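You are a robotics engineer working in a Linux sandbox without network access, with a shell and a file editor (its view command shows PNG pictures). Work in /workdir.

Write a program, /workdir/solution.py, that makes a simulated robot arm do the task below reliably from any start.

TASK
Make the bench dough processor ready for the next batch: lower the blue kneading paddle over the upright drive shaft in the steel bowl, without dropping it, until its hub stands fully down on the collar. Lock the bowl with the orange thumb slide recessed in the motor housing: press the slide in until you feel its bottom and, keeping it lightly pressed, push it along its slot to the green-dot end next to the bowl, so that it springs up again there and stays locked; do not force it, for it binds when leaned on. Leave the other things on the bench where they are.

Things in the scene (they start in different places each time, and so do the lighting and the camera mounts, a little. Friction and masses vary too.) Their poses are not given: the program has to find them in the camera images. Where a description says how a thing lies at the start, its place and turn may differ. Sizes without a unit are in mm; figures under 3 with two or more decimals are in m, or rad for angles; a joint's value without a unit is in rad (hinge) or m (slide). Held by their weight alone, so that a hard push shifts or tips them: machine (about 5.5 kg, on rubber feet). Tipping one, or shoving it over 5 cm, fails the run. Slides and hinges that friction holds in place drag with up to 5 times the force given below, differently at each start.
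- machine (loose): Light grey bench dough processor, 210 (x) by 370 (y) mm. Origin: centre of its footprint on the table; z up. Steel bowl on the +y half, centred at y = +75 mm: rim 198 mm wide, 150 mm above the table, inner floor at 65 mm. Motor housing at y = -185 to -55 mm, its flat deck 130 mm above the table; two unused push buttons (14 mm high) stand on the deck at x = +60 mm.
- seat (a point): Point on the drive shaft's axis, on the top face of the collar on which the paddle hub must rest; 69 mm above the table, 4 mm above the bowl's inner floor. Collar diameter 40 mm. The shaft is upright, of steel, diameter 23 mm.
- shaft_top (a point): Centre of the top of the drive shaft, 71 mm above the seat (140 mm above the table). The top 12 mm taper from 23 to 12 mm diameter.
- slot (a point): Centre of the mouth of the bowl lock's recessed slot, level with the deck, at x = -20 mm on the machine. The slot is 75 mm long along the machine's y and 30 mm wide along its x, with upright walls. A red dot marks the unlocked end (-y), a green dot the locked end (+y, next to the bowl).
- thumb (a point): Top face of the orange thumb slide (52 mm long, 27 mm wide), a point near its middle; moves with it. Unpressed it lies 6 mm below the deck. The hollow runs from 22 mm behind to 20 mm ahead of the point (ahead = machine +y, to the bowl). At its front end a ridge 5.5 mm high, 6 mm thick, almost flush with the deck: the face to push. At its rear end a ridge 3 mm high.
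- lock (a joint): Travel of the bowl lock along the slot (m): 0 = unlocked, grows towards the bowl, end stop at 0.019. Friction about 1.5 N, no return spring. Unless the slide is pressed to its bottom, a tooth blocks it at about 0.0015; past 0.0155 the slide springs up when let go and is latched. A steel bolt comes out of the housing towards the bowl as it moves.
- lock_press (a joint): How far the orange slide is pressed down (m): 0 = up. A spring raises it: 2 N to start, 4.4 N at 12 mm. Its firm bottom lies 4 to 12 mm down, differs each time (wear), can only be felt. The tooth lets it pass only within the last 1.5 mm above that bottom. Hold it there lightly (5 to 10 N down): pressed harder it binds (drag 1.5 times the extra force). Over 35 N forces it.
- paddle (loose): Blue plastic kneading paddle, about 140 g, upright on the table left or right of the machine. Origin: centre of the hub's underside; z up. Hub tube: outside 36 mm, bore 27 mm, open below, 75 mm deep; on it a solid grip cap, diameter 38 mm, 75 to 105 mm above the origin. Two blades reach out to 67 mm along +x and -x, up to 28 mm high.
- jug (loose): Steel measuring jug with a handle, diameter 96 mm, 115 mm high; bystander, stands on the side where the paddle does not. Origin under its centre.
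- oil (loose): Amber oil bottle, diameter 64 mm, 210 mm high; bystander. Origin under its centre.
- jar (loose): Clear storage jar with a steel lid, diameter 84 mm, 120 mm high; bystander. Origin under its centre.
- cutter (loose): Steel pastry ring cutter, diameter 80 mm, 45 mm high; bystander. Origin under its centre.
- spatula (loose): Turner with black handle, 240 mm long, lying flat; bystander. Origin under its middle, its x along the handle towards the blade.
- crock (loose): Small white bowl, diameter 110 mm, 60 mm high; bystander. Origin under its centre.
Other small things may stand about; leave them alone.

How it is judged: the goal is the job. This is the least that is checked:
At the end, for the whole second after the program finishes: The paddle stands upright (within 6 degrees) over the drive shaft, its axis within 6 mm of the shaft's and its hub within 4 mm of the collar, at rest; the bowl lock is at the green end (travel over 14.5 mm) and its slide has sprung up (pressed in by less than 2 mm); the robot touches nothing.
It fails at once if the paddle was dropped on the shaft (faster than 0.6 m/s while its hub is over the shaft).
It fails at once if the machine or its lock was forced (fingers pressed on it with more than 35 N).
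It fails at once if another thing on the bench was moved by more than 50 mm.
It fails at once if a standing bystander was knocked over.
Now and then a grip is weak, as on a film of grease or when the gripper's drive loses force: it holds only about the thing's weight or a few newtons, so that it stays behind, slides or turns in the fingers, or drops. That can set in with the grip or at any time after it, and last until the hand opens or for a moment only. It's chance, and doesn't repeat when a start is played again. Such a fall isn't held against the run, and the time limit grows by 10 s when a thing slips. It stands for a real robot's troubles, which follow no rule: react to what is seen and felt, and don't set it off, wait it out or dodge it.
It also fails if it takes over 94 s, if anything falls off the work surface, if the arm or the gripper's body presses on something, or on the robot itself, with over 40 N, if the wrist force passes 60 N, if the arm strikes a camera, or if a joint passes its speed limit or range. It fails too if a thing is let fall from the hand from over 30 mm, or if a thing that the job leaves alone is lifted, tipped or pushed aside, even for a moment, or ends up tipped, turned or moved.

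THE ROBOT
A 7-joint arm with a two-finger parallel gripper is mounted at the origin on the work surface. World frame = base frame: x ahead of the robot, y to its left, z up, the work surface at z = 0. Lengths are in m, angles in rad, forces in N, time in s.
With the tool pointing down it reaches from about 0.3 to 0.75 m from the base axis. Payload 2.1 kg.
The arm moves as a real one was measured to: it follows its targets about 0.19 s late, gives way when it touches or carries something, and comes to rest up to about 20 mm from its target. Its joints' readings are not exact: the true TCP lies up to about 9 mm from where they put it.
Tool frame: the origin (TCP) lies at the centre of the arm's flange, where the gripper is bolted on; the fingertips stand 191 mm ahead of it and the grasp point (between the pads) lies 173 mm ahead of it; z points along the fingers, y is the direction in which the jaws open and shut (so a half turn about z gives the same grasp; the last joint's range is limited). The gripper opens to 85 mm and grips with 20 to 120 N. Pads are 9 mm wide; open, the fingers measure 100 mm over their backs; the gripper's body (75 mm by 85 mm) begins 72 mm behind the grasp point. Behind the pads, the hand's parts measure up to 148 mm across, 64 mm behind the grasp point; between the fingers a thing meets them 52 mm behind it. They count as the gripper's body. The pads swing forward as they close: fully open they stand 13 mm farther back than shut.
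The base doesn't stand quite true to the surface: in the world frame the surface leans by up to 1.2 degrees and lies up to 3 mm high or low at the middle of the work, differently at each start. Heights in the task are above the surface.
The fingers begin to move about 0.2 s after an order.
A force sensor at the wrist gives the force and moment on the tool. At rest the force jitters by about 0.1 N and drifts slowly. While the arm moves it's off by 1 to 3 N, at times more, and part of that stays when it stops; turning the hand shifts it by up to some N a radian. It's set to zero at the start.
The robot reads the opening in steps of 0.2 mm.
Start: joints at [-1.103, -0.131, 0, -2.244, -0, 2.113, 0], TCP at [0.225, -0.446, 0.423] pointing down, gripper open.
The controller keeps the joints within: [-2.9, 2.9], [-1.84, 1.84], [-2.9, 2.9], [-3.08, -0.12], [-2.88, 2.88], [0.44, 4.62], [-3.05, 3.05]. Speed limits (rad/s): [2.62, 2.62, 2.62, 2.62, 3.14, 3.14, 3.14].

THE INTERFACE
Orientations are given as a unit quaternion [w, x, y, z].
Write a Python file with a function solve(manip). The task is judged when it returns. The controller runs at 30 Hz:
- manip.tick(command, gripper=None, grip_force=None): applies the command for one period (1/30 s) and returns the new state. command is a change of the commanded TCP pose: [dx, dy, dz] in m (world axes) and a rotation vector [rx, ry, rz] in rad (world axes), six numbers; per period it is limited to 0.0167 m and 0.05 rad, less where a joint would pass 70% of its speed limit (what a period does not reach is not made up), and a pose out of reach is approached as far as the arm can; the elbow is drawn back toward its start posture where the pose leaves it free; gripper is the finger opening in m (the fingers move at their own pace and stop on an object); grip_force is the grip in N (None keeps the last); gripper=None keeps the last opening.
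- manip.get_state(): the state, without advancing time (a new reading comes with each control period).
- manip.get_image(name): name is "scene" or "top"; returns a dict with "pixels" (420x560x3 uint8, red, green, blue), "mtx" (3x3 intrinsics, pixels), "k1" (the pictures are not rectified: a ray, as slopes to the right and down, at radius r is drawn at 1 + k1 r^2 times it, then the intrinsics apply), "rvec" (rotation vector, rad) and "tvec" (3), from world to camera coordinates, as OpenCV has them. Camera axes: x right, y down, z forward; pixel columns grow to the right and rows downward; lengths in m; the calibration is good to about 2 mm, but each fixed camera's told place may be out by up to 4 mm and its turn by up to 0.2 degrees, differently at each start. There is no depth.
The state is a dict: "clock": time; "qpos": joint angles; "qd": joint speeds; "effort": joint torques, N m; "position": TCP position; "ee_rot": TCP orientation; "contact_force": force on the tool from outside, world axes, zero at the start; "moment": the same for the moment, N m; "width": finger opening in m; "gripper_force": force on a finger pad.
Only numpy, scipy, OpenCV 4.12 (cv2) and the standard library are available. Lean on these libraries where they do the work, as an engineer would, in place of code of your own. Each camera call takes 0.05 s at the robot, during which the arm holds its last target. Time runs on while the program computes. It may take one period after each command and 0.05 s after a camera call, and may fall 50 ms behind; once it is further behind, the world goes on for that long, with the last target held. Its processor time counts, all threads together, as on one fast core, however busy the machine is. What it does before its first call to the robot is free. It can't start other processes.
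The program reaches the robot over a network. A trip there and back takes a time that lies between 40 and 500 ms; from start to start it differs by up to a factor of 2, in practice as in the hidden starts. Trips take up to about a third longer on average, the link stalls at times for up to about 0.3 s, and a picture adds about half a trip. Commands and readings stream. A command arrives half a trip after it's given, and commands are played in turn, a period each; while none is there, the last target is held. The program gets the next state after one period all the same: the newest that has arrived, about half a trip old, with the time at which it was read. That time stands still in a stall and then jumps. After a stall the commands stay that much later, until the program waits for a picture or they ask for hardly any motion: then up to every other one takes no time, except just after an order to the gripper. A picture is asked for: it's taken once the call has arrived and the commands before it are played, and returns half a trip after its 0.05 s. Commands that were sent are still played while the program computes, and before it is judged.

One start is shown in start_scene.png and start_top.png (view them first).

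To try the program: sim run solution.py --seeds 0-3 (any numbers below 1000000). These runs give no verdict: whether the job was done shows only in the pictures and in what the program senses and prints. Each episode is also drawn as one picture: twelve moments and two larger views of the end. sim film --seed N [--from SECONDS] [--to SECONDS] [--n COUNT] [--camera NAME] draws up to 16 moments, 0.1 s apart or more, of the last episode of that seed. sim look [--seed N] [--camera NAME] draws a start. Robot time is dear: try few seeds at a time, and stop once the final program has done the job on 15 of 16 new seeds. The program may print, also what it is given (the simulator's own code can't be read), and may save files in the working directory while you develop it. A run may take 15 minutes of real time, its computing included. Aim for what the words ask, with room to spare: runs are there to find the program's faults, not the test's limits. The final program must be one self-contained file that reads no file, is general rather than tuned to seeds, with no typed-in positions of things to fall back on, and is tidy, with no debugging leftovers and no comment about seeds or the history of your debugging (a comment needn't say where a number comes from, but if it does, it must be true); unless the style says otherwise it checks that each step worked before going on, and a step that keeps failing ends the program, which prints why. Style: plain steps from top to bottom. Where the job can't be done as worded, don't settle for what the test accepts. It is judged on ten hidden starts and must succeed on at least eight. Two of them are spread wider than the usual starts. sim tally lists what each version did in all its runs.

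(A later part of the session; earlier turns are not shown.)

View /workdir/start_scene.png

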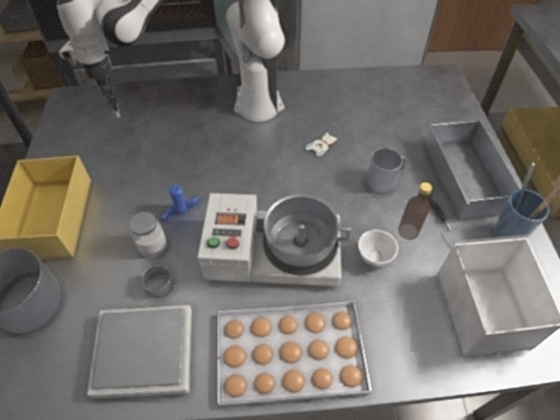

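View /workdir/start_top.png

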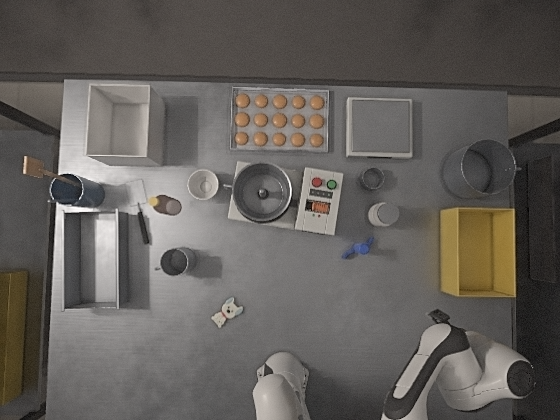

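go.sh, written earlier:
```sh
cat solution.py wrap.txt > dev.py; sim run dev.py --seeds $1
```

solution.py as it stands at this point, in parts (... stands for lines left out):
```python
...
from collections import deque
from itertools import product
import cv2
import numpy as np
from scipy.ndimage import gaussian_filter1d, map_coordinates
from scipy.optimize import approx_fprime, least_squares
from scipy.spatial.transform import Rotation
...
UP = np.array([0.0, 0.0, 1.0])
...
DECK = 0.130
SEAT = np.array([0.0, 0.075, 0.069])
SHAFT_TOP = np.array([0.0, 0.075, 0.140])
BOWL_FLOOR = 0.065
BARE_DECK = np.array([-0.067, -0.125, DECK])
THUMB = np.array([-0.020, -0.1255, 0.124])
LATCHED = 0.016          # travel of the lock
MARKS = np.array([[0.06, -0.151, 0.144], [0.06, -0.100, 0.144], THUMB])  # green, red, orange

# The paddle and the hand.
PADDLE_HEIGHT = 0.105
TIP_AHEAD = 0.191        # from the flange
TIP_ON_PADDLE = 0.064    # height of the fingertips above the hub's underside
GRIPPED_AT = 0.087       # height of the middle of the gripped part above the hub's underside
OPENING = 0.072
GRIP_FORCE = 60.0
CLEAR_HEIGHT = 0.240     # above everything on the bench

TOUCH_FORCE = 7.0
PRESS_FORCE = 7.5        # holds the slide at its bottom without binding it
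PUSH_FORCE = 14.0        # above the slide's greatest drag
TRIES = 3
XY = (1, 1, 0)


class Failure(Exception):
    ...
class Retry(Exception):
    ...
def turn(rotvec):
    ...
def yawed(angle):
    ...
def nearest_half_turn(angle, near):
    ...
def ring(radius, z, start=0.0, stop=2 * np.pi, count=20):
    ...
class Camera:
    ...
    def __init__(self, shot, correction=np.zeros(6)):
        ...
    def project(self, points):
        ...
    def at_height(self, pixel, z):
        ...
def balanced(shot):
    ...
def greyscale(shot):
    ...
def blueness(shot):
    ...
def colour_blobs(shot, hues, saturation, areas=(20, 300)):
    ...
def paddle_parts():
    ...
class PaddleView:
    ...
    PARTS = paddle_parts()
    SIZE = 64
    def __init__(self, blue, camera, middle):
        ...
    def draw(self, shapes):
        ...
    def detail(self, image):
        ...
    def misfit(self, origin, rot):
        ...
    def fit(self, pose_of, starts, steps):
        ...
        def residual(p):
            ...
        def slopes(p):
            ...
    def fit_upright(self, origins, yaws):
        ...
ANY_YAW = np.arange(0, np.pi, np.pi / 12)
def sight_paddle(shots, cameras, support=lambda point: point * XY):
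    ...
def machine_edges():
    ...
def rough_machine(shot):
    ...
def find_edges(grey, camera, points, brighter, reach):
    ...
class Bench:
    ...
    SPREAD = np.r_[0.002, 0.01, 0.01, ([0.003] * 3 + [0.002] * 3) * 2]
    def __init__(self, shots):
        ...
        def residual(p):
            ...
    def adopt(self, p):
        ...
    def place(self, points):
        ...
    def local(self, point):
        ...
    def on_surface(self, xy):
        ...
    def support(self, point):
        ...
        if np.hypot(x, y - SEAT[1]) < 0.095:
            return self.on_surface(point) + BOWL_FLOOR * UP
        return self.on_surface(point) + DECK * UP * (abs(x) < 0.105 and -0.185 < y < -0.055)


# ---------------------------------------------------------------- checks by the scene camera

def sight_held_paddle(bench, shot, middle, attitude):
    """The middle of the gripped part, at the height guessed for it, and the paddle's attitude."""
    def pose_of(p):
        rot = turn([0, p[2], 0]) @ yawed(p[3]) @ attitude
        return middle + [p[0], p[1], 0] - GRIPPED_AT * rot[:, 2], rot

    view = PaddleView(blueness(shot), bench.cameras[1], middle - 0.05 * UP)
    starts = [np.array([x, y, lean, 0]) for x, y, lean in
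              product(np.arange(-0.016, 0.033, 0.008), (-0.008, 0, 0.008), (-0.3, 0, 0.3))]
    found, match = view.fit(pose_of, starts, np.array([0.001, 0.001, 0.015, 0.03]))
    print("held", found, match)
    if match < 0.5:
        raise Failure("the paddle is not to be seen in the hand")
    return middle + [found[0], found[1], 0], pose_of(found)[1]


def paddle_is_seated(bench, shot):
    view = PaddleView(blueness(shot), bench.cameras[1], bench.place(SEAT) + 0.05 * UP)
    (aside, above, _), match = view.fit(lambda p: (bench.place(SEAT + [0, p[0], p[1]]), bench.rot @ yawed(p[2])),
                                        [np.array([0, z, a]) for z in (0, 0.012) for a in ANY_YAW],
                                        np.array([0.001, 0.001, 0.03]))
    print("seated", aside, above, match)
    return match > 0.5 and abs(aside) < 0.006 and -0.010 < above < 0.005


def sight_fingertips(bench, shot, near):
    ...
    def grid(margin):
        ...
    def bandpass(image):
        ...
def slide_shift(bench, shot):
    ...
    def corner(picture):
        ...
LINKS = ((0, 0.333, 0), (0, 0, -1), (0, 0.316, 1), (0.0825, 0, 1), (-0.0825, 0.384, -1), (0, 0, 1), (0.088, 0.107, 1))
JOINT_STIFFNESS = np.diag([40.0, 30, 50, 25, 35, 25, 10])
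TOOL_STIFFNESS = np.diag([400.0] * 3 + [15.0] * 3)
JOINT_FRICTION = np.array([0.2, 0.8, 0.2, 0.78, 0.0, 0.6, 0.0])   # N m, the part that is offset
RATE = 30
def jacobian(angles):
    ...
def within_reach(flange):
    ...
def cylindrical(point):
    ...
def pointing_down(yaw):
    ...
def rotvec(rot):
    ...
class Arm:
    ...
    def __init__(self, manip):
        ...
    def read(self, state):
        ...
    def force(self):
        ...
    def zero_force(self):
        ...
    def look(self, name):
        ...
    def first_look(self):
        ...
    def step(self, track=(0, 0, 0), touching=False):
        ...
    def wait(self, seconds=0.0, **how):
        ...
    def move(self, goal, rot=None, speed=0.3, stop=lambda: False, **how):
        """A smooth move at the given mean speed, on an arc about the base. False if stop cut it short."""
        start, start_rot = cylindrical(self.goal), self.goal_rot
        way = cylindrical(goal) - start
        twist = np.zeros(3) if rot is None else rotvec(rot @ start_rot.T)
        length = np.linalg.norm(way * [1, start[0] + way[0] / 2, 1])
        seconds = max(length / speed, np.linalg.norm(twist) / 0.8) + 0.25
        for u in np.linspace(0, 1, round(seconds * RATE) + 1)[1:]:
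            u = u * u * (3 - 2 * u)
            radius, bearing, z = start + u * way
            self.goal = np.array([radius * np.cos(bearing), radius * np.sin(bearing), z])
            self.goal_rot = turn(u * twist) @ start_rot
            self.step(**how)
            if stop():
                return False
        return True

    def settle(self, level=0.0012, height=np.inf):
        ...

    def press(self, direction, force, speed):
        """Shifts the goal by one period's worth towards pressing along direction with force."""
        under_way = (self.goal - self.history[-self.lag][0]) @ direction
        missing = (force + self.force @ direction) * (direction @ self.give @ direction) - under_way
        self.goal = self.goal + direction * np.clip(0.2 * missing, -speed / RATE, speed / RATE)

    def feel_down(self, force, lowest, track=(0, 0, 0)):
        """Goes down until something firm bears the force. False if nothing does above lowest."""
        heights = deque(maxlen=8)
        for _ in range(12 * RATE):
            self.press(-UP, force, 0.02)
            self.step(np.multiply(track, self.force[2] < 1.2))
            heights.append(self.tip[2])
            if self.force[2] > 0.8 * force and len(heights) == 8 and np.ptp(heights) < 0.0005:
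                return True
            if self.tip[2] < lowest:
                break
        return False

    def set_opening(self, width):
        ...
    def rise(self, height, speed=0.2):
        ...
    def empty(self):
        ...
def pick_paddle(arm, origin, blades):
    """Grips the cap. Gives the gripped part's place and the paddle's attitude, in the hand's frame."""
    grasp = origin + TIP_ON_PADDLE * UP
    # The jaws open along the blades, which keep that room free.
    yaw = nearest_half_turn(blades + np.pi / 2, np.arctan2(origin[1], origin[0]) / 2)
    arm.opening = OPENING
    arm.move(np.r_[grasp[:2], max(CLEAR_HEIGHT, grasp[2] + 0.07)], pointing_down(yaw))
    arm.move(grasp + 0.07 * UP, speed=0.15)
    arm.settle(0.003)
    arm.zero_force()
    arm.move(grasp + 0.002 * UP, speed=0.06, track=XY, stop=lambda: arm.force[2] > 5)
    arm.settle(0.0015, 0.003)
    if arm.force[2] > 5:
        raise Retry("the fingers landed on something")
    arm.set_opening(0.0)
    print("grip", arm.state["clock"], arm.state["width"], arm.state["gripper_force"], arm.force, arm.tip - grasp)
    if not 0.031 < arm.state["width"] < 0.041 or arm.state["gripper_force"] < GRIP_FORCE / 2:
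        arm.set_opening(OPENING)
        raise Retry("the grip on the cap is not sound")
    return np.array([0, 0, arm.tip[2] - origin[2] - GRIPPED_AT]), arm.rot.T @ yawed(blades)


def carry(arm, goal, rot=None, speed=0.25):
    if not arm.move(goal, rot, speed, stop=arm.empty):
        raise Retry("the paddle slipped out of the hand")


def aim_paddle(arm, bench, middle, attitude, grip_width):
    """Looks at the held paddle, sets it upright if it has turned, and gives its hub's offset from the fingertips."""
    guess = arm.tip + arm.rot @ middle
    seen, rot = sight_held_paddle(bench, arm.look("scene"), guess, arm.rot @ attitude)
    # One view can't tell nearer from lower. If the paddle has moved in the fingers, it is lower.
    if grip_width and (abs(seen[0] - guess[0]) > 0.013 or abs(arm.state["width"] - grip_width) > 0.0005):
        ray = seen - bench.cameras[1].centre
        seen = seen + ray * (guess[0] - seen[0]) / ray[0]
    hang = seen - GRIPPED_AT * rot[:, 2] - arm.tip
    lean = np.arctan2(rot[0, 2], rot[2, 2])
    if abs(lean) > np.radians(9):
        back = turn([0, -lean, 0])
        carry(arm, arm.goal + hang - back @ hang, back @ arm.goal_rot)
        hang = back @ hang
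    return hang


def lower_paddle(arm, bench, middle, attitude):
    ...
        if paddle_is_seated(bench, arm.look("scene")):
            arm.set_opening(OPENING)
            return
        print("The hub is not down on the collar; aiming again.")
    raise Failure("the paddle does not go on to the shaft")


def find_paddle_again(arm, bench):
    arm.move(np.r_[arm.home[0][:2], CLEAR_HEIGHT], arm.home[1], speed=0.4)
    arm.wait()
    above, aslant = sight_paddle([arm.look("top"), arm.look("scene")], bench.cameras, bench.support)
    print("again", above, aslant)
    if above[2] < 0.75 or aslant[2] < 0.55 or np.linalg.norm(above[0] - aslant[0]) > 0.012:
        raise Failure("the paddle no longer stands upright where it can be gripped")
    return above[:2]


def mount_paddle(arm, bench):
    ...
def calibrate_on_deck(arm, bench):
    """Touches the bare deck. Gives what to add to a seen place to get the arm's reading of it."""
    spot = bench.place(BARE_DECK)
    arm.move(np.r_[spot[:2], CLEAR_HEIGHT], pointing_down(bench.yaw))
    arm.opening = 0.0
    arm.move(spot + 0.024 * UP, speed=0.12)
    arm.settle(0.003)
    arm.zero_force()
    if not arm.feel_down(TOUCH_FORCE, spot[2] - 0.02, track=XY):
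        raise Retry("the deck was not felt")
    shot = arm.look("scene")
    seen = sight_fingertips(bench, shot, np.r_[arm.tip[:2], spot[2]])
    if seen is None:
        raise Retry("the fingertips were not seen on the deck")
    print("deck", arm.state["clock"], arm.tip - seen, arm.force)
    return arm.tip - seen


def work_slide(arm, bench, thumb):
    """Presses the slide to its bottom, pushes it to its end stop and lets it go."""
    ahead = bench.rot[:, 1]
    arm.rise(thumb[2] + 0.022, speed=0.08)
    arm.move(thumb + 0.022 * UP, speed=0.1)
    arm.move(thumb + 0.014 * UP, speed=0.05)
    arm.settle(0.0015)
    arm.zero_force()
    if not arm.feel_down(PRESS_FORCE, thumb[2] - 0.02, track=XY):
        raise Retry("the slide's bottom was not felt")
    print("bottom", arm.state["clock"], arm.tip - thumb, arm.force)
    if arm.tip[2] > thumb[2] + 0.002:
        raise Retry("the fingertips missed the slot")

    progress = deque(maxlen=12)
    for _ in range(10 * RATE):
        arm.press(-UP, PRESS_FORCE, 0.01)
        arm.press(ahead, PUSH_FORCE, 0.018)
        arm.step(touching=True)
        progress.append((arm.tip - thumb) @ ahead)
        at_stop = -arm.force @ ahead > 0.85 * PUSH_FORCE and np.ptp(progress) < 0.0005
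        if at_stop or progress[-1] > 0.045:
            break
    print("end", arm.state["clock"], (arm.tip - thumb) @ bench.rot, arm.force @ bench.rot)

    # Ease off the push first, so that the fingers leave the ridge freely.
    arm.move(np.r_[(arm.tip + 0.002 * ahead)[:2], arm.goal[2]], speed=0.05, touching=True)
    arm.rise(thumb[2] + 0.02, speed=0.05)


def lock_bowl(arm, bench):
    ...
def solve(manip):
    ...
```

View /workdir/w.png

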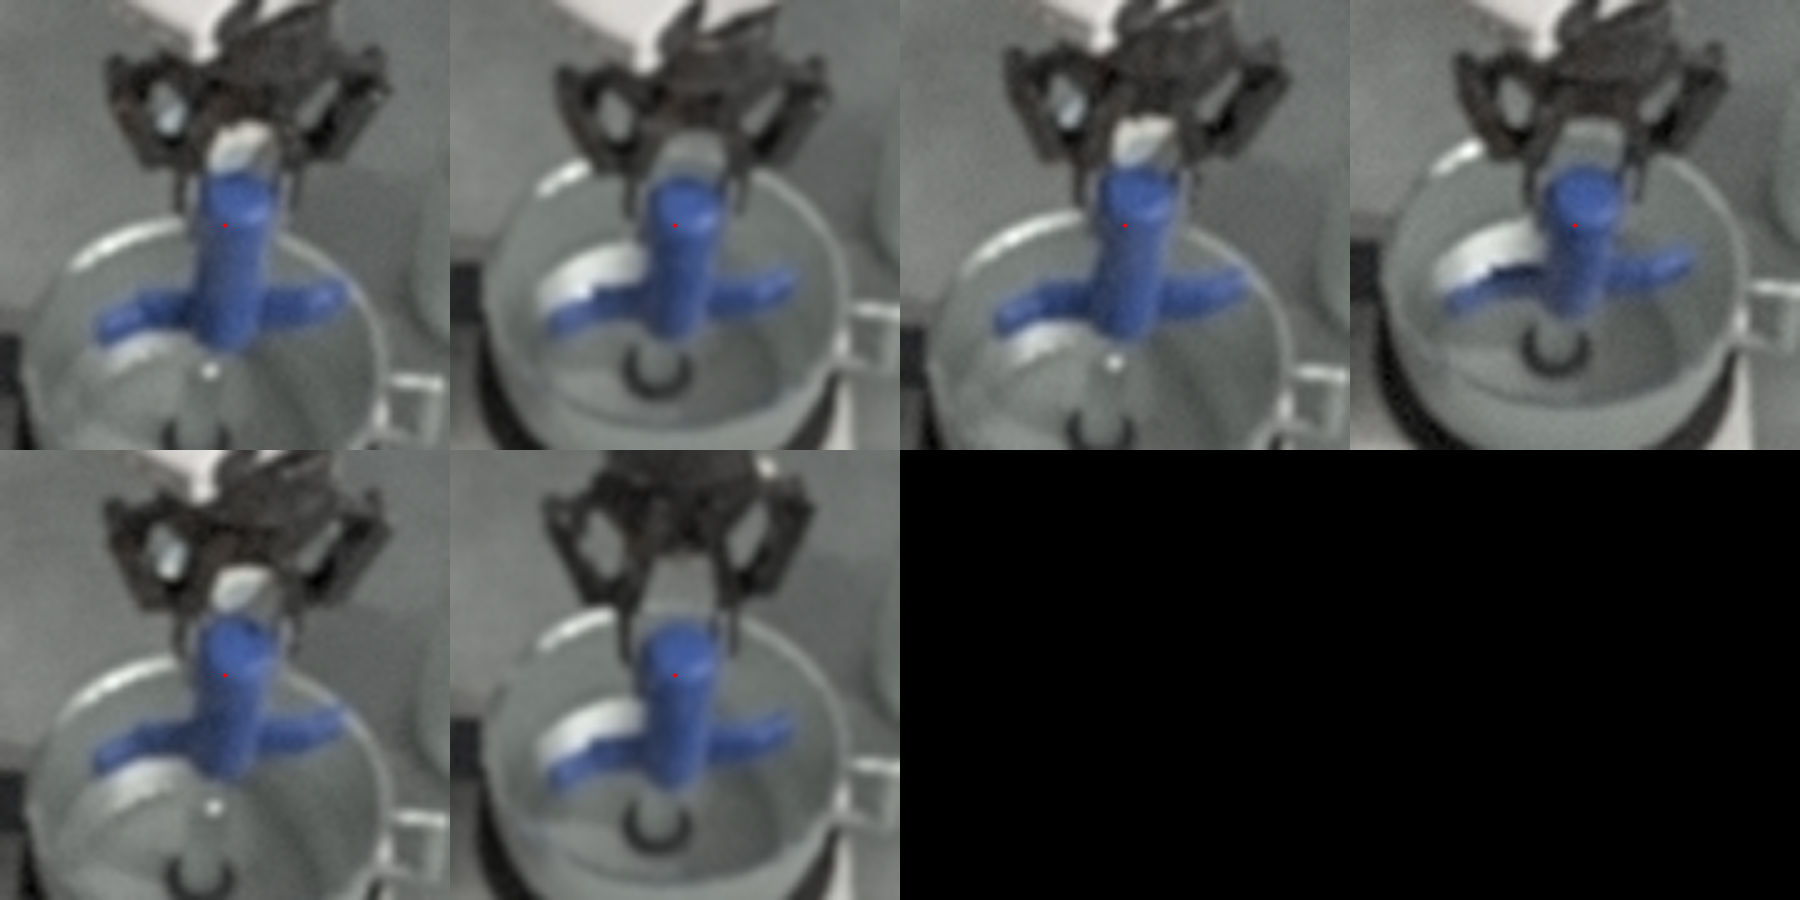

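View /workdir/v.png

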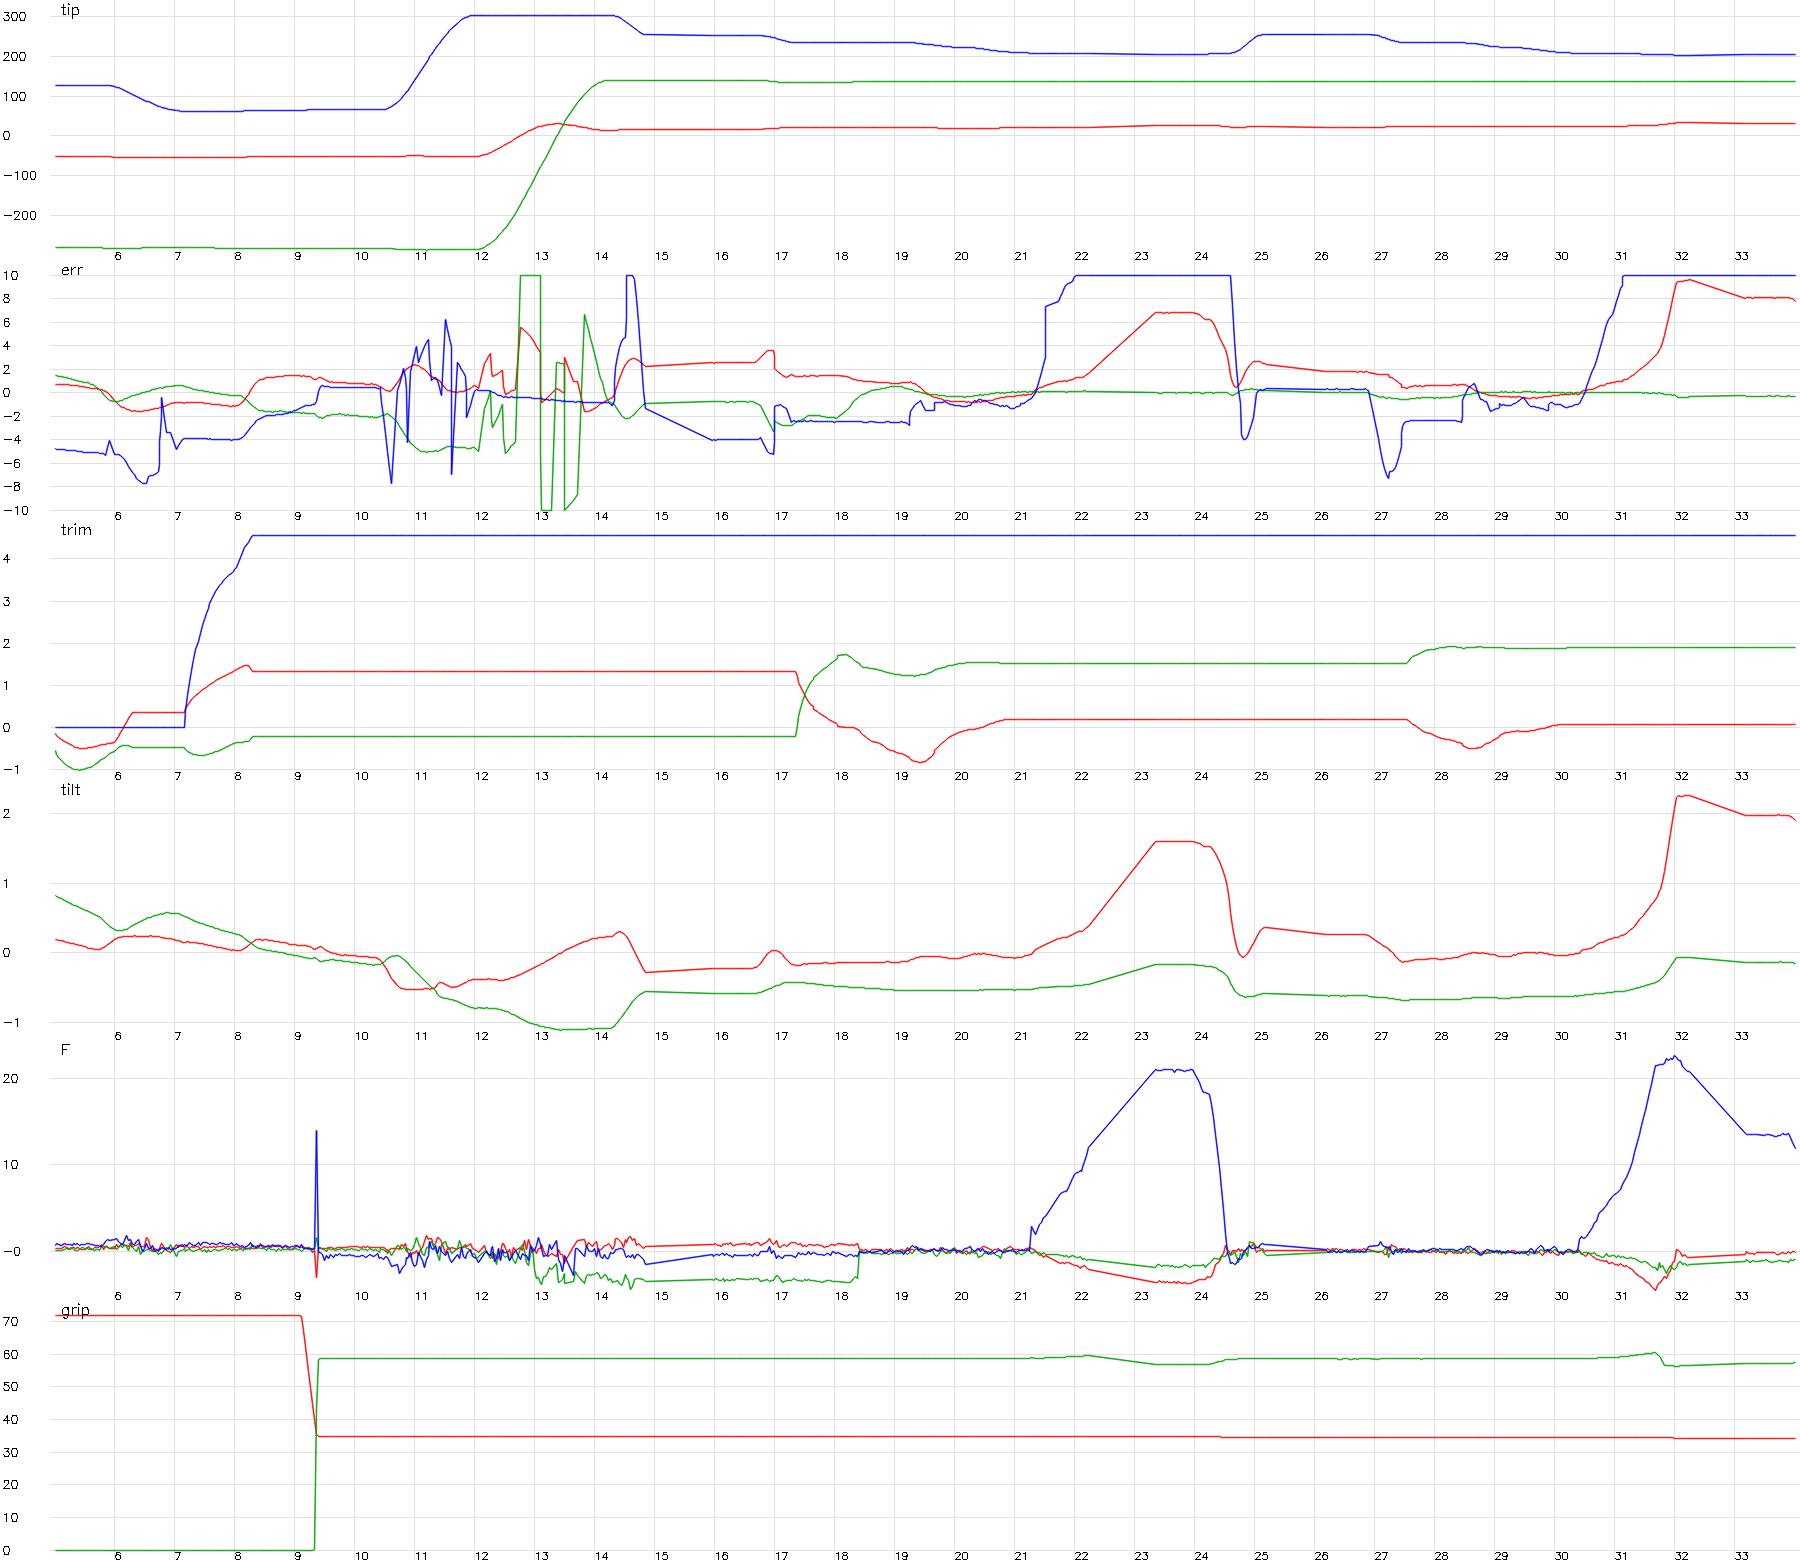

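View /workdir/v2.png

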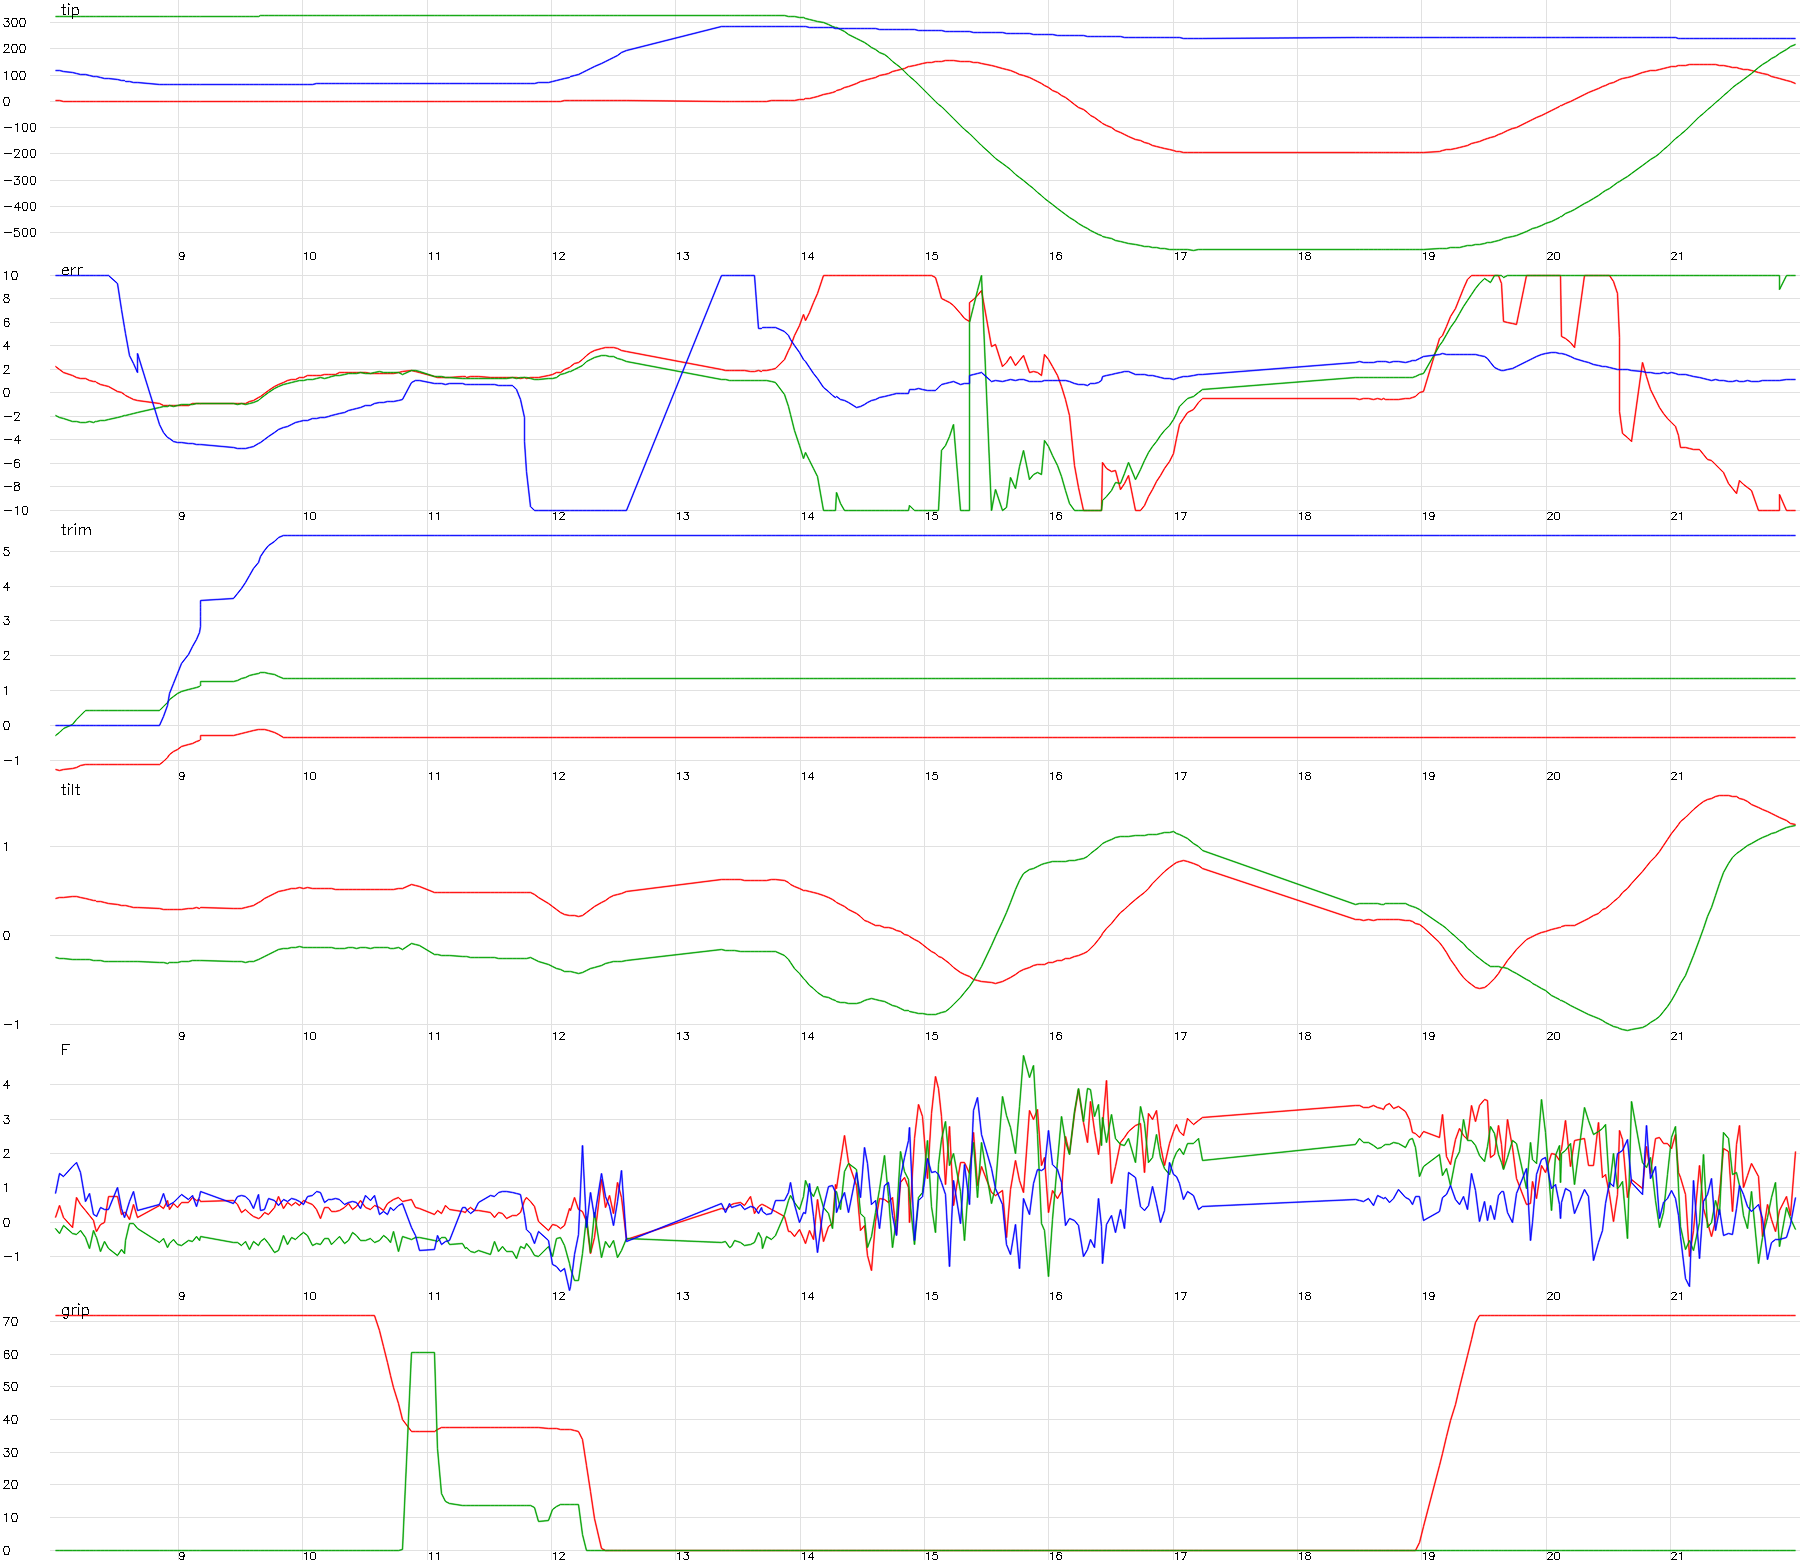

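```bash
cd /workdir; cat > t11.py <<'E'
from solution import *
import solution,pickle,sys
solution.print=lambda *a:None
np.set_printoptions(precision=1, suppress=True,linewidth=170)
def tp(A):
    r=Rotation.from_quat(A['ee_rot'],scalar_first=True).as_matrix();return A['position']+.191*r[:,2],r
for n in map(int,sys.argv[1:]):
    L,I=pickle.load(open('data/r%d.pkl'%n,'rb'));b=Bench([I[0][2],I[1][2]]);off=np.zeros(3);held=None
    g=[l for l in L if l['gripper_force']>50][0];pg,rg=tp(g);psi=np.arctan2(rg[1,0],rg[0,0]);be=np.arctan2(pg[1],pg[0])
    for nme,k,im in I[2:]:
        A=L[k-1];p,r=tp(L[min(k,len(L)-1)]);l=b.local(p)
        if A['width']<.01 and l[0]<-.05 and l[2]<.15: off=p-sight_fingertips(b,im,np.r_[p[:2],b.place(BARE_DECK)[2]])
        if .03<A['width']<.04 and l[2]>.2 and held is None:
            mid=p+r@[0,0,pg[2]-b.paddle[2]-GRIPPED_AT];s,R=sight_held_paddle(b,im,mid,yawed(np.pi/2));held=(s-.04*R[:,2]-(mid+.04*r[:,2]));lean=R[0,2];w=A['width']
    e=-off  # true minus reading
    print(n,'bear %4.0f psi %4.0f'%(np.degrees(be),np.degrees(psi)),'w %.1f lean %.2f'%(w*1e3,lean),'off',off*1e3,'inhand',(held+off)[:2]*1e3,'pred world %.1f rot %.1f'%(-(e+pg-b.paddle)[:2]@rg[:2,0]*1e3,-(yawed(be)@e+pg-b.paddle)[:2]@rg[:2,0]*1e3))
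E
python3 t11.py 0 1 2 3 4 5 6 7 8 9 10
```

```text
0 bear  -39 psi  -67 w 34.7 lean 0.06 off [ 1.8 -1.8  4.7] inhand [6. 1.] pred world 1.1 rot 1.1
1 bear  -34 psi  -23 w 34.0 lean 0.06 off [-1.7 -8.4  4.1] inhand [ 7.7 -2. ] pred world 2.0 rot -3.0
2 bear  -34 psi  -89 w 34.4 lean -0.02 off [ 1.5 -3.   0.6] inhand [2.8 0.7] pred world 3.5 rot 3.8
3 bear   42 psi   92 w 36.2 lean 0.05 off [ 0.9 -1.7  3.5] inhand [-1.7 -0.4] pred world -4.7 rot -3.7
4 bear   32 psi   35 w 35.8 lean -0.29 off [ 0.1 -3.9  0.8] inhand [-2.7  2.1] pred world -2.8 rot -0.7
5 bear  -45 psi   45 w 34.7 lean 0.13 off [-1.  -4.7  5. ] inhand [-8.2 -0. ] pred world -3.8 rot -4.4
6 bear   38 psi   48 w 36.1 lean 0.10 off [ 0.1 -9.3  2.6] inhand [ 2.9 -1.5] pred world -9.7 rot -4.4
7 bear  -31 psi  -89 w 34.7 lean 0.08 off [0. 0. 0.] inhand [11.6  1.9] pred world -2.1 rot -2.1
8 bear   47 psi   76 w 36.2 lean 0.06 off [ 2.6 -4.6  0.7] inhand [ 0.6 -0.1] pred world -6.1 rot -2.2
9 bear  -47 psi   11 w 35.2 lean 0.11 off [-0.7 -5.1  5. ] inhand [-3.9  0. ] pred world -2.4 rot -5.4
10 bear   38 psi   71 w 36.2 lean 0.05 off [ 1.9 -4.3  2.7] inhand [-2.6  0.1] pred world -5.5 rot -2.8
```

```bash
cd /workdir; cat > t12.py <<'E'
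from solution import *
import solution,pickle,sys
from t11h import tp
np.set_printoptions(precision=1, suppress=True,linewidth=170);out=[]
for n in map(int,sys.argv[1:]):
    L,I=pickle.load(open('data/r%d.pkl'%n,'rb'));b=Bench([I[0][2],I[1][2]])
    g=[l for l in L if l['gripper_force']>50][0];pg,rg=tp(g)
    # first firm contact while holding
    for nme,k,im in I[2:]:
        A=L[k-1];p,r=tp(L[min(k,len(L)-1)]);l=b.local(p)
        if .03<A['width']<.04 and l[2]>.2:
            hub=p+r@[0,0,pg[2]-b.paddle[2]];res=[]
            held=[x for x in L[k:] if x['gripper_force']>50];ps,rs=tp(held[-1]);true=b.place(SEAT)-ps
            for mask,lean in((0,0),(.095,0),(0,1),(.12,1)):
                v=PaddleView(blueness(im),b.cameras[1],hub+.04*UP)
                if mask:v.visible = 1 - v.draw([np.r_[ring(0.04, mask), ring(0.04, 0.15)] + hub])
                q,m=v.fit(lambda q:(hub+[q[0],q[1],0],turn([0,q[3]*lean,0])@yawed(q[2])),[np.array([x,y,np.pi/2,0]) for x in (-.008,0,.008) for y in (-.008,0,.008)],np.array([.001,.001,.03,.015]))
                s=hub+[q[0],q[1],0];ray=s-b.cameras[1].centre;s2=s+ray*((p+true)[2]-s[2])/ray[2]
                res.append('%s %s l%5.2f m%.2f'%(((s-p-true)*1e3)[:2],((s2-p-true)*1e3)[0].round(1),q[3],m))
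            print(n,'dz %.1f'%((hub-p-true)[2]*1e3),' | '.join(res));break
E
cat > t11h.py <<'E'
from solution import *
def tp(A):
    r=Rotation.from_quat(A['ee_rot'],scalar_first=True).as_matrix();return A['position']+.191*r[:,2],r
E
python3 t12.py 0 1 2 3 4 5 6 7 8 9 10
```

```text
0 dz -1.9 [-3.  0.] -1.6 l 0.00 m0.82 | [-2.3 -0.3] -0.9 l 0.00 m0.87 | [-4.  -0.4] -2.6 l 0.06 m0.84 | [-3.9 -0.1] -2.6 l 0.06 m0.86
1 dz -1.3 [ 2.7 -1.2] 3.6 l 0.00 m0.89 | [ 2.8 -1.2] 3.7 l 0.00 m0.93 | [ 1.6 -1.1] 2.4 l 0.06 m0.92 | [ 1.3 -1.2] 2.2 l 0.09 m0.92
2 dz 1.6 [-0.  -1.2] -1.3 l 0.00 m0.71 | [ 0.7 -0.5] -0.6 l 0.00 m0.81 | [-1.7 -1.9] -3.0 l 0.09 m0.75 | [ 1.8 -0.5] 0.6 l-0.10 m0.80
3 dz -2.4 [1.6 0.4] 3.5 l 0.00 m0.74 | [0.3 0.8] 2.3 l 0.00 m0.79 | [0.9 0.1] 2.8 l 0.04 m0.75 | [0.8 0.8] 2.8 l-0.00 m0.80
4 dz -0.4 [ 4.9 -0.6] 5.2 l 0.00 m0.79 | [ 4.7 -0.4] 5.0 l 0.00 m0.81 | [ 3.6 -0.7] 3.9 l 0.06 m0.82 | [ 3.6 -0.4] 4.0 l 0.04 m0.80
5 dz 0.4 [-0.6  1.6] -0.9 l 0.00 m0.77 | [-0.3  1.4] -0.6 l 0.00 m0.88 | [-2.6  1.4] -2.9 l 0.14 m0.84 | [-2.9  1.3] -3.2 l 0.18 m0.88
6 dz 0.4 [3.2 1.2] 2.9 l 0.00 m0.80 | [3.5 1.3] 3.2 l 0.00 m0.88 | [1.3 1.2] 1.0 l 0.11 m0.85 | [3.5 1.2] 3.2 l-0.00 m0.86
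7 dz 69.8 [13.6 -2. ] -43.1 l 0.00 m0.82 | [13.7 -2. ] -43.0 l 0.00 m0.88 | [12.  -2.2] -44.9 l 0.08 m0.87 | [12.3 -2.1] -44.5 l 0.07 m0.87
8 dz -1.9 [ 0.7 -0.1] 2.0 l 0.00 m0.85 | [ 1.7 -0.1] 3.0 l 0.00 m0.92 | [-0.2 -0.2] 1.1 l 0.06 m0.89 | [ 0.5 -0.1] 1.8 l 0.03 m0.90
9 dz 2.6 [2.5 0.8] 0.5 l 0.00 m0.82 | [3.2 0.8] 1.2 l 0.00 m0.89 | [0.9 0.9] -1.2 l 0.10 m0.85 | [0.7 0.8] -1.3 l 0.14 m0.88
10 dz -1.0 [-0.7 -0.6] -0.1 l 0.00 m0.80 | [ 0.3 -1.7] 1.0 l 0.00 m0.89 | [-1.9 -0.8] -1.3 l 0.05 m0.84 | [-2.3 -1.2] -1.7 l 0.09 m0.87
```

```bash
cd /workdir; python3 - <<'E'
s=open('solution.py').read()
def rep(a,b):
    global s
    assert s.count(a)==1,a
    s=s.replace(a,b)
def sub(a,b,new):
    global s
    i=s.index(a);j=s.index(b,i);s=s[:i]+new+s[j:]
sub("def sight_held_paddle","def paddle_is_seated",'''def sight_held_paddle(bench, shot, hub, attitude):
    """The held paddle's origin, at the height guessed for it, and its lean about world y."""
    def pose_of(p):
        return hub + [p[0], p[1], 0], turn([0, p[2], 0]) @ yawed(p[3]) @ attitude

    view = PaddleView(blueness(shot), bench.cameras[1], hub + 0.04 * UP)
    starts = [np.array([x, y, 0, 0]) for x, y in product(np.arange(-0.03, 0.04, 0.006), (-0.008, 0, 0.008))]
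    found, match = view.fit(pose_of, starts, np.array([0.001, 0.001, 0.015, 0.03]))
    print("held", found, match)
    if match < 0.5:
        raise Retry("the paddle is not to be seen in the hand")
    seen, rot = pose_of(found)
    return seen, np.arctan2(rot[0, 2], rot[2, 2]) - SEEMING_LEAN


''')
rep("GRIPPED_AT = 0.087       # height of the middle of the gripped part above the hub's underside\n","""GRIPPED_AT = 0.087       # height of the middle of the gripped part above the hub's underside
SEEMING_LEAN = 0.07      # what the cap's shading adds to the lean that the scene camera sees
""")
rep('''Gives the gripped part's place and the paddle's attitude, in the hand's frame."""''','''Gives how far the hub hangs below the fingertips, and the paddle's attitude in the hand."""''')
rep("return np.array([0, 0, arm.tip[2] - origin[2] - GRIPPED_AT]), arm.rot.T","return arm.tip[2] - origin[2], arm.rot.T")
rep("    arm.settle(0.003)\n    arm.zero_force()\n    arm.move(grasp +","    arm.settle(0.003)\n    arm.look('scene')\n    arm.zero_force()\n    arm.move(grasp +")
sub("def aim_paddle","def find_paddle_again",'''def aim_paddle(arm, bench, depth, attitude, depth_felt):
    """Looks at the held paddle, rights it if it has turned, and gives the hub's offset from the fingertips."""
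    guess = arm.tip + depth * arm.rot[:, 2]
    hub, lean = sight_held_paddle(bench, arm.look("scene"), guess, arm.rot @ attitude)
    turned = abs(lean) > np.radians(7)
    # One view can't tell nearer from lower: what is too near to be between the pads has slid down.
    nearer = hub[0] - guess[0] + turned * GRIPPED_AT * np.sin(lean)
    if not depth_felt and nearer > 0.016:
        ray = hub - bench.cameras[1].centre
        hub = hub - ray * nearer / ray[0]
    hang = hub - arm.tip
    if turned:
        back = turn([0, -lean, 0])
        carry(arm, arm.goal + hang - back @ hang, back @ arm.goal_rot)
        hang = back @ hang
    return hang


def lower_paddle(arm, bench, depth, attitude):
    """Takes the gripped paddle over the shaft, lowers it on to the collar and lets go."""
    top, seat = bench.place(SHAFT_TOP), bench.place(SEAT)
    carry(arm, np.r_[arm.goal[:2], CLEAR_HEIGHT + depth], speed=0.18)
    carry(arm, np.r_[top[:2], CLEAR_HEIGHT + depth], pointing_down(0))
    depth_felt = False
    for _ in range(TRIES):
        carry(arm, np.r_[arm.goal[:2], top[2] + 0.05 + depth], speed=0.12)
        arm.wait()
        check_held(arm)
        hang = aim_paddle(arm, bench, depth, attitude, depth_felt)
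        carry(arm, top - hang + 0.014 * UP, speed=0.06)
        arm.settle()
        arm.zero_force()
        arm.feel_down(TOUCH_FORCE, (seat - hang)[2] - 0.010, stop=arm.empty)
        check_held(arm)
        print("seat", arm.state["clock"], arm.tip + hang - seat, arm.force, hang)
        if paddle_is_seated(bench, arm.look("scene")):
            arm.set_opening(OPENING)
            return
        print("The hub is not down on the collar; aiming again.")
        if (arm.tip + hang)[2] > (top + seat)[2] / 2:   # it landed on the shaft's top
            depth, depth_felt = arm.tip[2] - top[2], True
    raise Failure("the paddle does not go on to the shaft")


''')
sub("def carry","def aim_paddle",'''def check_held(arm):
    if arm.empty():
        raise Retry("the paddle slipped out of the hand")


def carry(arm, goal, rot=None, speed=0.25):
    arm.move(goal, rot, speed, stop=arm.empty)
    check_held(arm)


''')
rep(" False if stop cut it short.","")
rep("""            if stop():
                return False
        return True
""","""            if stop():
                break
""")
rep("def feel_down(self, force, lowest, track=(0, 0, 0)):","def feel_down(self, force, lowest, stop=lambda: False):")
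rep("self.step(np.multiply(track, self.force[2] < 1.2))","self.step(track=np.multiply(XY, np.linalg.norm(self.force) < 1.2))")
rep("if self.tip[2] < lowest:","if self.tip[2] < lowest or stop():")
rep("range(12 * RATE)","range(15 * RATE)")
s=s.replace("- 0.02, track=XY)","- 0.02)")
rep("TOUCH_FORCE = 7.0","TOUCH_FORCE = 8.0")
open('solution.py','w').write(s)
E
sh go.sh 13,18-22
```

```text
seed 13: ran (54.46 s, 0.56 s of it while the program computed)
  peaks (forces smoothed over 0.04 s; joint_speed as a share of its limit): {'wrist_N': 15.55, 'joint_speed': 0.4}
  printed:
    lag 26 [0.5249 0.0632 0.0016] [ 0.0005 -0.0038  1.    ] [ 0.4693 -0.2861  0.0003]
    grip 10.4417 0.034881 58.59456112312728 [ 0.1637  0.2708 -0.8845] [ 0.001  -0.002   0.0022]
    held [ 0.0091  0.0019  0.0653 -0.    ] 0.8806900805392806
    seat 26.6917 [ 0.0006 -0.0014  0.0001] [-1.773  -2.0033  6.5974] [ 0.0083  0.0011 -0.0656]
    seated -0.0001403460478475836 0.000939877456902595 0.7080749580858383
    seated -0.0007941388690729605 -0.003277916943840815 0.7740198024353989
    fingers 0.7657423615455627
    deck 37.8917 [-0.002  -0.0045  0.0045] [-3.0801  0.3812  6.4404]
    bottom 43.7667 [ 0.0005  0.0001 -0.009 ] [-2.3896  0.3298  6.8415]
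    end 48.2417 [ 0.0002  0.0272 -0.0091] [  1.5508 -12.116    7.7494]
    The slide has gone 17.3 mm. 0.0006182261283297325
    Done: the paddle is seated and the bowl is locked.
    log 11
seed 18: ran (62.45 s, 0.6 s of it while the program computed)
  peaks (forces smoothed over 0.04 s; joint_speed as a share of its limit): {'wrist_N': 15.34, 'joint_speed': 0.28}
  printed:
    lag 20 [0.6161 0.0713 0.0005] [-0.008   0.0104  0.9999] [ 0.3641  0.2928 -0.0038]
    grip 11.5583 0.036391 59.94807590279379 [ 0.7073  0.2226 -1.1734] [0.002  0.0009 0.0033]
    held [-0.0054  0.0067  0.0858 -0.0168] 0.8539556671811515
    seat 25.8667 [-0.0014  0.0004  0.0023] [-3.1263 -0.7756  6.7981] [-0.006   0.0041 -0.0662]
    seated 0.001656794313952907 0.00649098211112221 0.6161982940561279
    The hub is not down on the collar; aiming again.
    held [-0.0067  0.0051  0.0913 -0.0185] 0.8483391871152828
    seat 37.8 [-0.0017  0.0006  0.0013] [-3.2713 -0.6329  6.6059] [-0.0064  0.006  -0.0672]
    seated 0.00045027884005416477 0.004570512887953292 0.6311859301484627
    seated -0.0014911508468904943 0.0017941277272586326 0.7886594814401039
    fingers 0.749480664730072
    deck 47.2083 [ 0.0011 -0.0046  0.0054] [-2.9986  0.3815  6.8397]
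    bottom 52.6667 [ 0.0018 -0.0001 -0.0104] [-1.9662  0.0719  6.7722]
    end 56.7167 [ 0.0002  0.027  -0.0102] [ -0.0587 -11.9786   8.5403]
    The slide has gone 18.0 mm. 0.000724100820035096
    Done: the paddle is seated and the bowl is locked.
    log 14
seed 19: ran (54.43 s, 0.54 s of it while the program computed)
  peaks (forces smoothed over 0.04 s; joint_speed as a share of its limit): {'wrist_N': 14.4, 'joint_speed': 0.47}
  printed:
    lag 24 [ 0.5719 -0.0512  0.0006] [-0.0031  0.0033  1.    ] [ 0.431   0.377  -0.0012]
    grip 13.0667 0.035938000000000005 59.19855340591312 [-0.1046  0.1187 -0.1704] [-0.0006 -0.0004  0.0027]
    held [-0.002   0.0092  0.068   0.0124] 0.8334423625865651
    seat 29.0 [-0.0027 -0.0007 -0.0011] [-3.5955 -1.0015  6.6224] [-0.0031  0.0072 -0.0656]
    seated 0.000520298092157554 0.00127902156908454 0.7231620830842835
    seated 0.00020032438135063197 0.0014707416050143295 0.85529864496065
    fingers 0.6224582195281982
    deck 38.575 [ 0.0016 -0.0056  0.0016] [-2.9787  0.7369  7.2517]
    bottom 44.3583 [ 0.0009 -0.0001 -0.0101] [-1.8     0.5052  6.3683]
    end 48.7083 [ 0.0013  0.0255 -0.0098] [ -0.6093 -11.9957   6.3468]
    The slide has gone 17.5 mm. 0.00034781659507982323
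    Done: the paddle is seated and the bowl is locked.
    log 13
seed 20: ran (49.72 s, 0.53 s of it while the program computed)
  peaks (forces smoothed over 0.04 s; joint_speed as a share of its limit): {'wrist_N': 15.04, 'joint_speed': 0.41}
  printed:
    lag 18 [0.5397 0.0273 0.0011] [-0.0093  0.0202  0.9998] [ 0.3615  0.4209 -0.0085]
    grip 12.2417 0.03624 60.559308236324796 [ 0.5121 -0.2678 -0.3272] [-0.0003 -0.0004  0.003 ]
    held [-0.0066  0.0035  0.0202  0.0061] 0.814474128399105
    seat 25.7417 [-0.0007  0.0014 -0.0016] [-2.6614 -0.9525  6.4543] [-0.0075  0.0021 -0.0671]
    seated 0.0011030081091202273 -0.001075056762628274 0.7709307185988732
    seated 0.001439360811025806 -0.0032437010766651468 0.8482085918251256
    fingers 0.7661322355270386
    deck 35.0 [ 0.0014 -0.0021  0.0031] [-3.5285  0.3532  8.05  ]
    bottom 40.4417 [ 0.0015 -0.0001 -0.0085] [-1.5537  0.3411  6.4076]
    end 44.425 [ 0.0031  0.027  -0.0085] [ -1.9299 -11.9107   6.8902]
    The slide has gone 17.5 mm. -0.0009924838558071458
    Done: the paddle is seated and the bowl is locked.
    log 12
seed 21: ran (51.51 s, 0.41 s of it while the program computed)
  peaks (forces smoothed over 0.04 s; joint_speed as a share of its limit): {'wrist_N': 15.54, 'joint_speed': 0.28}
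  printed:
    lag 22 [0.5845 0.0904 0.0022] [0.0118 0.0102 0.9999] [ 0.5565  0.4371 -0.0011]
    grip 12.6 0.036089 61.38071703870082 [-0.0657  0.3844  0.5739] [0.0012 0.0007 0.0025]
    held [-0.0019  0.0063  0.0524  0.0463] 0.8312953467039903
    seat 25.9167 [-0.0005 -0.0004 -0.0008] [-3.5588 -1.7814  6.7848] [-0.0023  0.004  -0.0665]
    seated -0.00015689937961855754 0.0013233902744163354 0.7770560601690316
    seated -0.0006004385778540428 -0.0013992619061986235 0.8432493495607097
    fingers 0.6650710105895996
    deck 35.7167 [-0.0023 -0.0046  0.0035] [-2.7947 -0.0746  6.6641]
    bottom 41.7417 [ 0.0007 -0.0002 -0.0081] [-2.0134 -0.0392  6.6935]
    end 45.8417 [-0.0007  0.0265 -0.0081] [ -0.1624 -12.0112   7.6537]
    The slide has gone 17.3 mm. 0.0003289601364309838
    Done: the paddle is seated and the bowl is locked.
    log 15
seed 22: ran (60.52 s, 0.4 s of it while the program computed)
  peaks (forces smoothed over 0.04 s; joint_speed as a share of its limit): {'wrist_N': 14.81, 'joint_speed': 0.24}
  printed:
    lag 27 [ 0.5607 -0.093   0.0009] [0.0057 0.0046 1.    ] [ 0.485   0.5008 -0.0014]
    grip 13.125 0.036089 61.25779200709985 [-0.0685  0.0162 -0.5551] [0.0007 0.0008 0.0018]
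    held [-0.0067  0.0059  0.0774  0.0277] 0.8074708764277276
    seat 30.275 [-0.0008  0.0006 -0.0001] [-3.4865 -0.4887  6.5088] [-0.0077  0.0068 -0.0658]
    seated -0.0017164098517702285 0.00036813700675118207 0.7614962436249773
    seated 0.00018079920627359298 -0.0003971467902432761 0.8042019717452269
    fingers 0.7055993676185608
    deck 41.9 [ 0.0027 -0.0059  0.0036] [-2.5632  1.158   7.0173]
    bottom 49.325 [ 0.0004 -0.0005 -0.0096] [-1.8808  0.6367  7.2046]
    end 54.4333 [ 0.0025  0.0268 -0.0098] [ -0.9047 -11.9199   6.6574]
    The slide has gone 17.3 mm. 0.0009804115728422839
    Done: the paddle is seated and the bowl is locked.
    log 16
seed 13 drawn, picture: /workdir/pics/film_30_13.png
seed 18 drawn, picture: /workdir/pics/film_30_18.png
seed 19 drawn, picture: /workdir/pics/film_30_19.png
seed 20 drawn, picture: /workdir/pics/film_30_20.png
seed 21 drawn, picture: /workdir/pics/film_30_21.png
seed 22 drawn, picture: /workdir/pics/film_30_22.png
6 run
```

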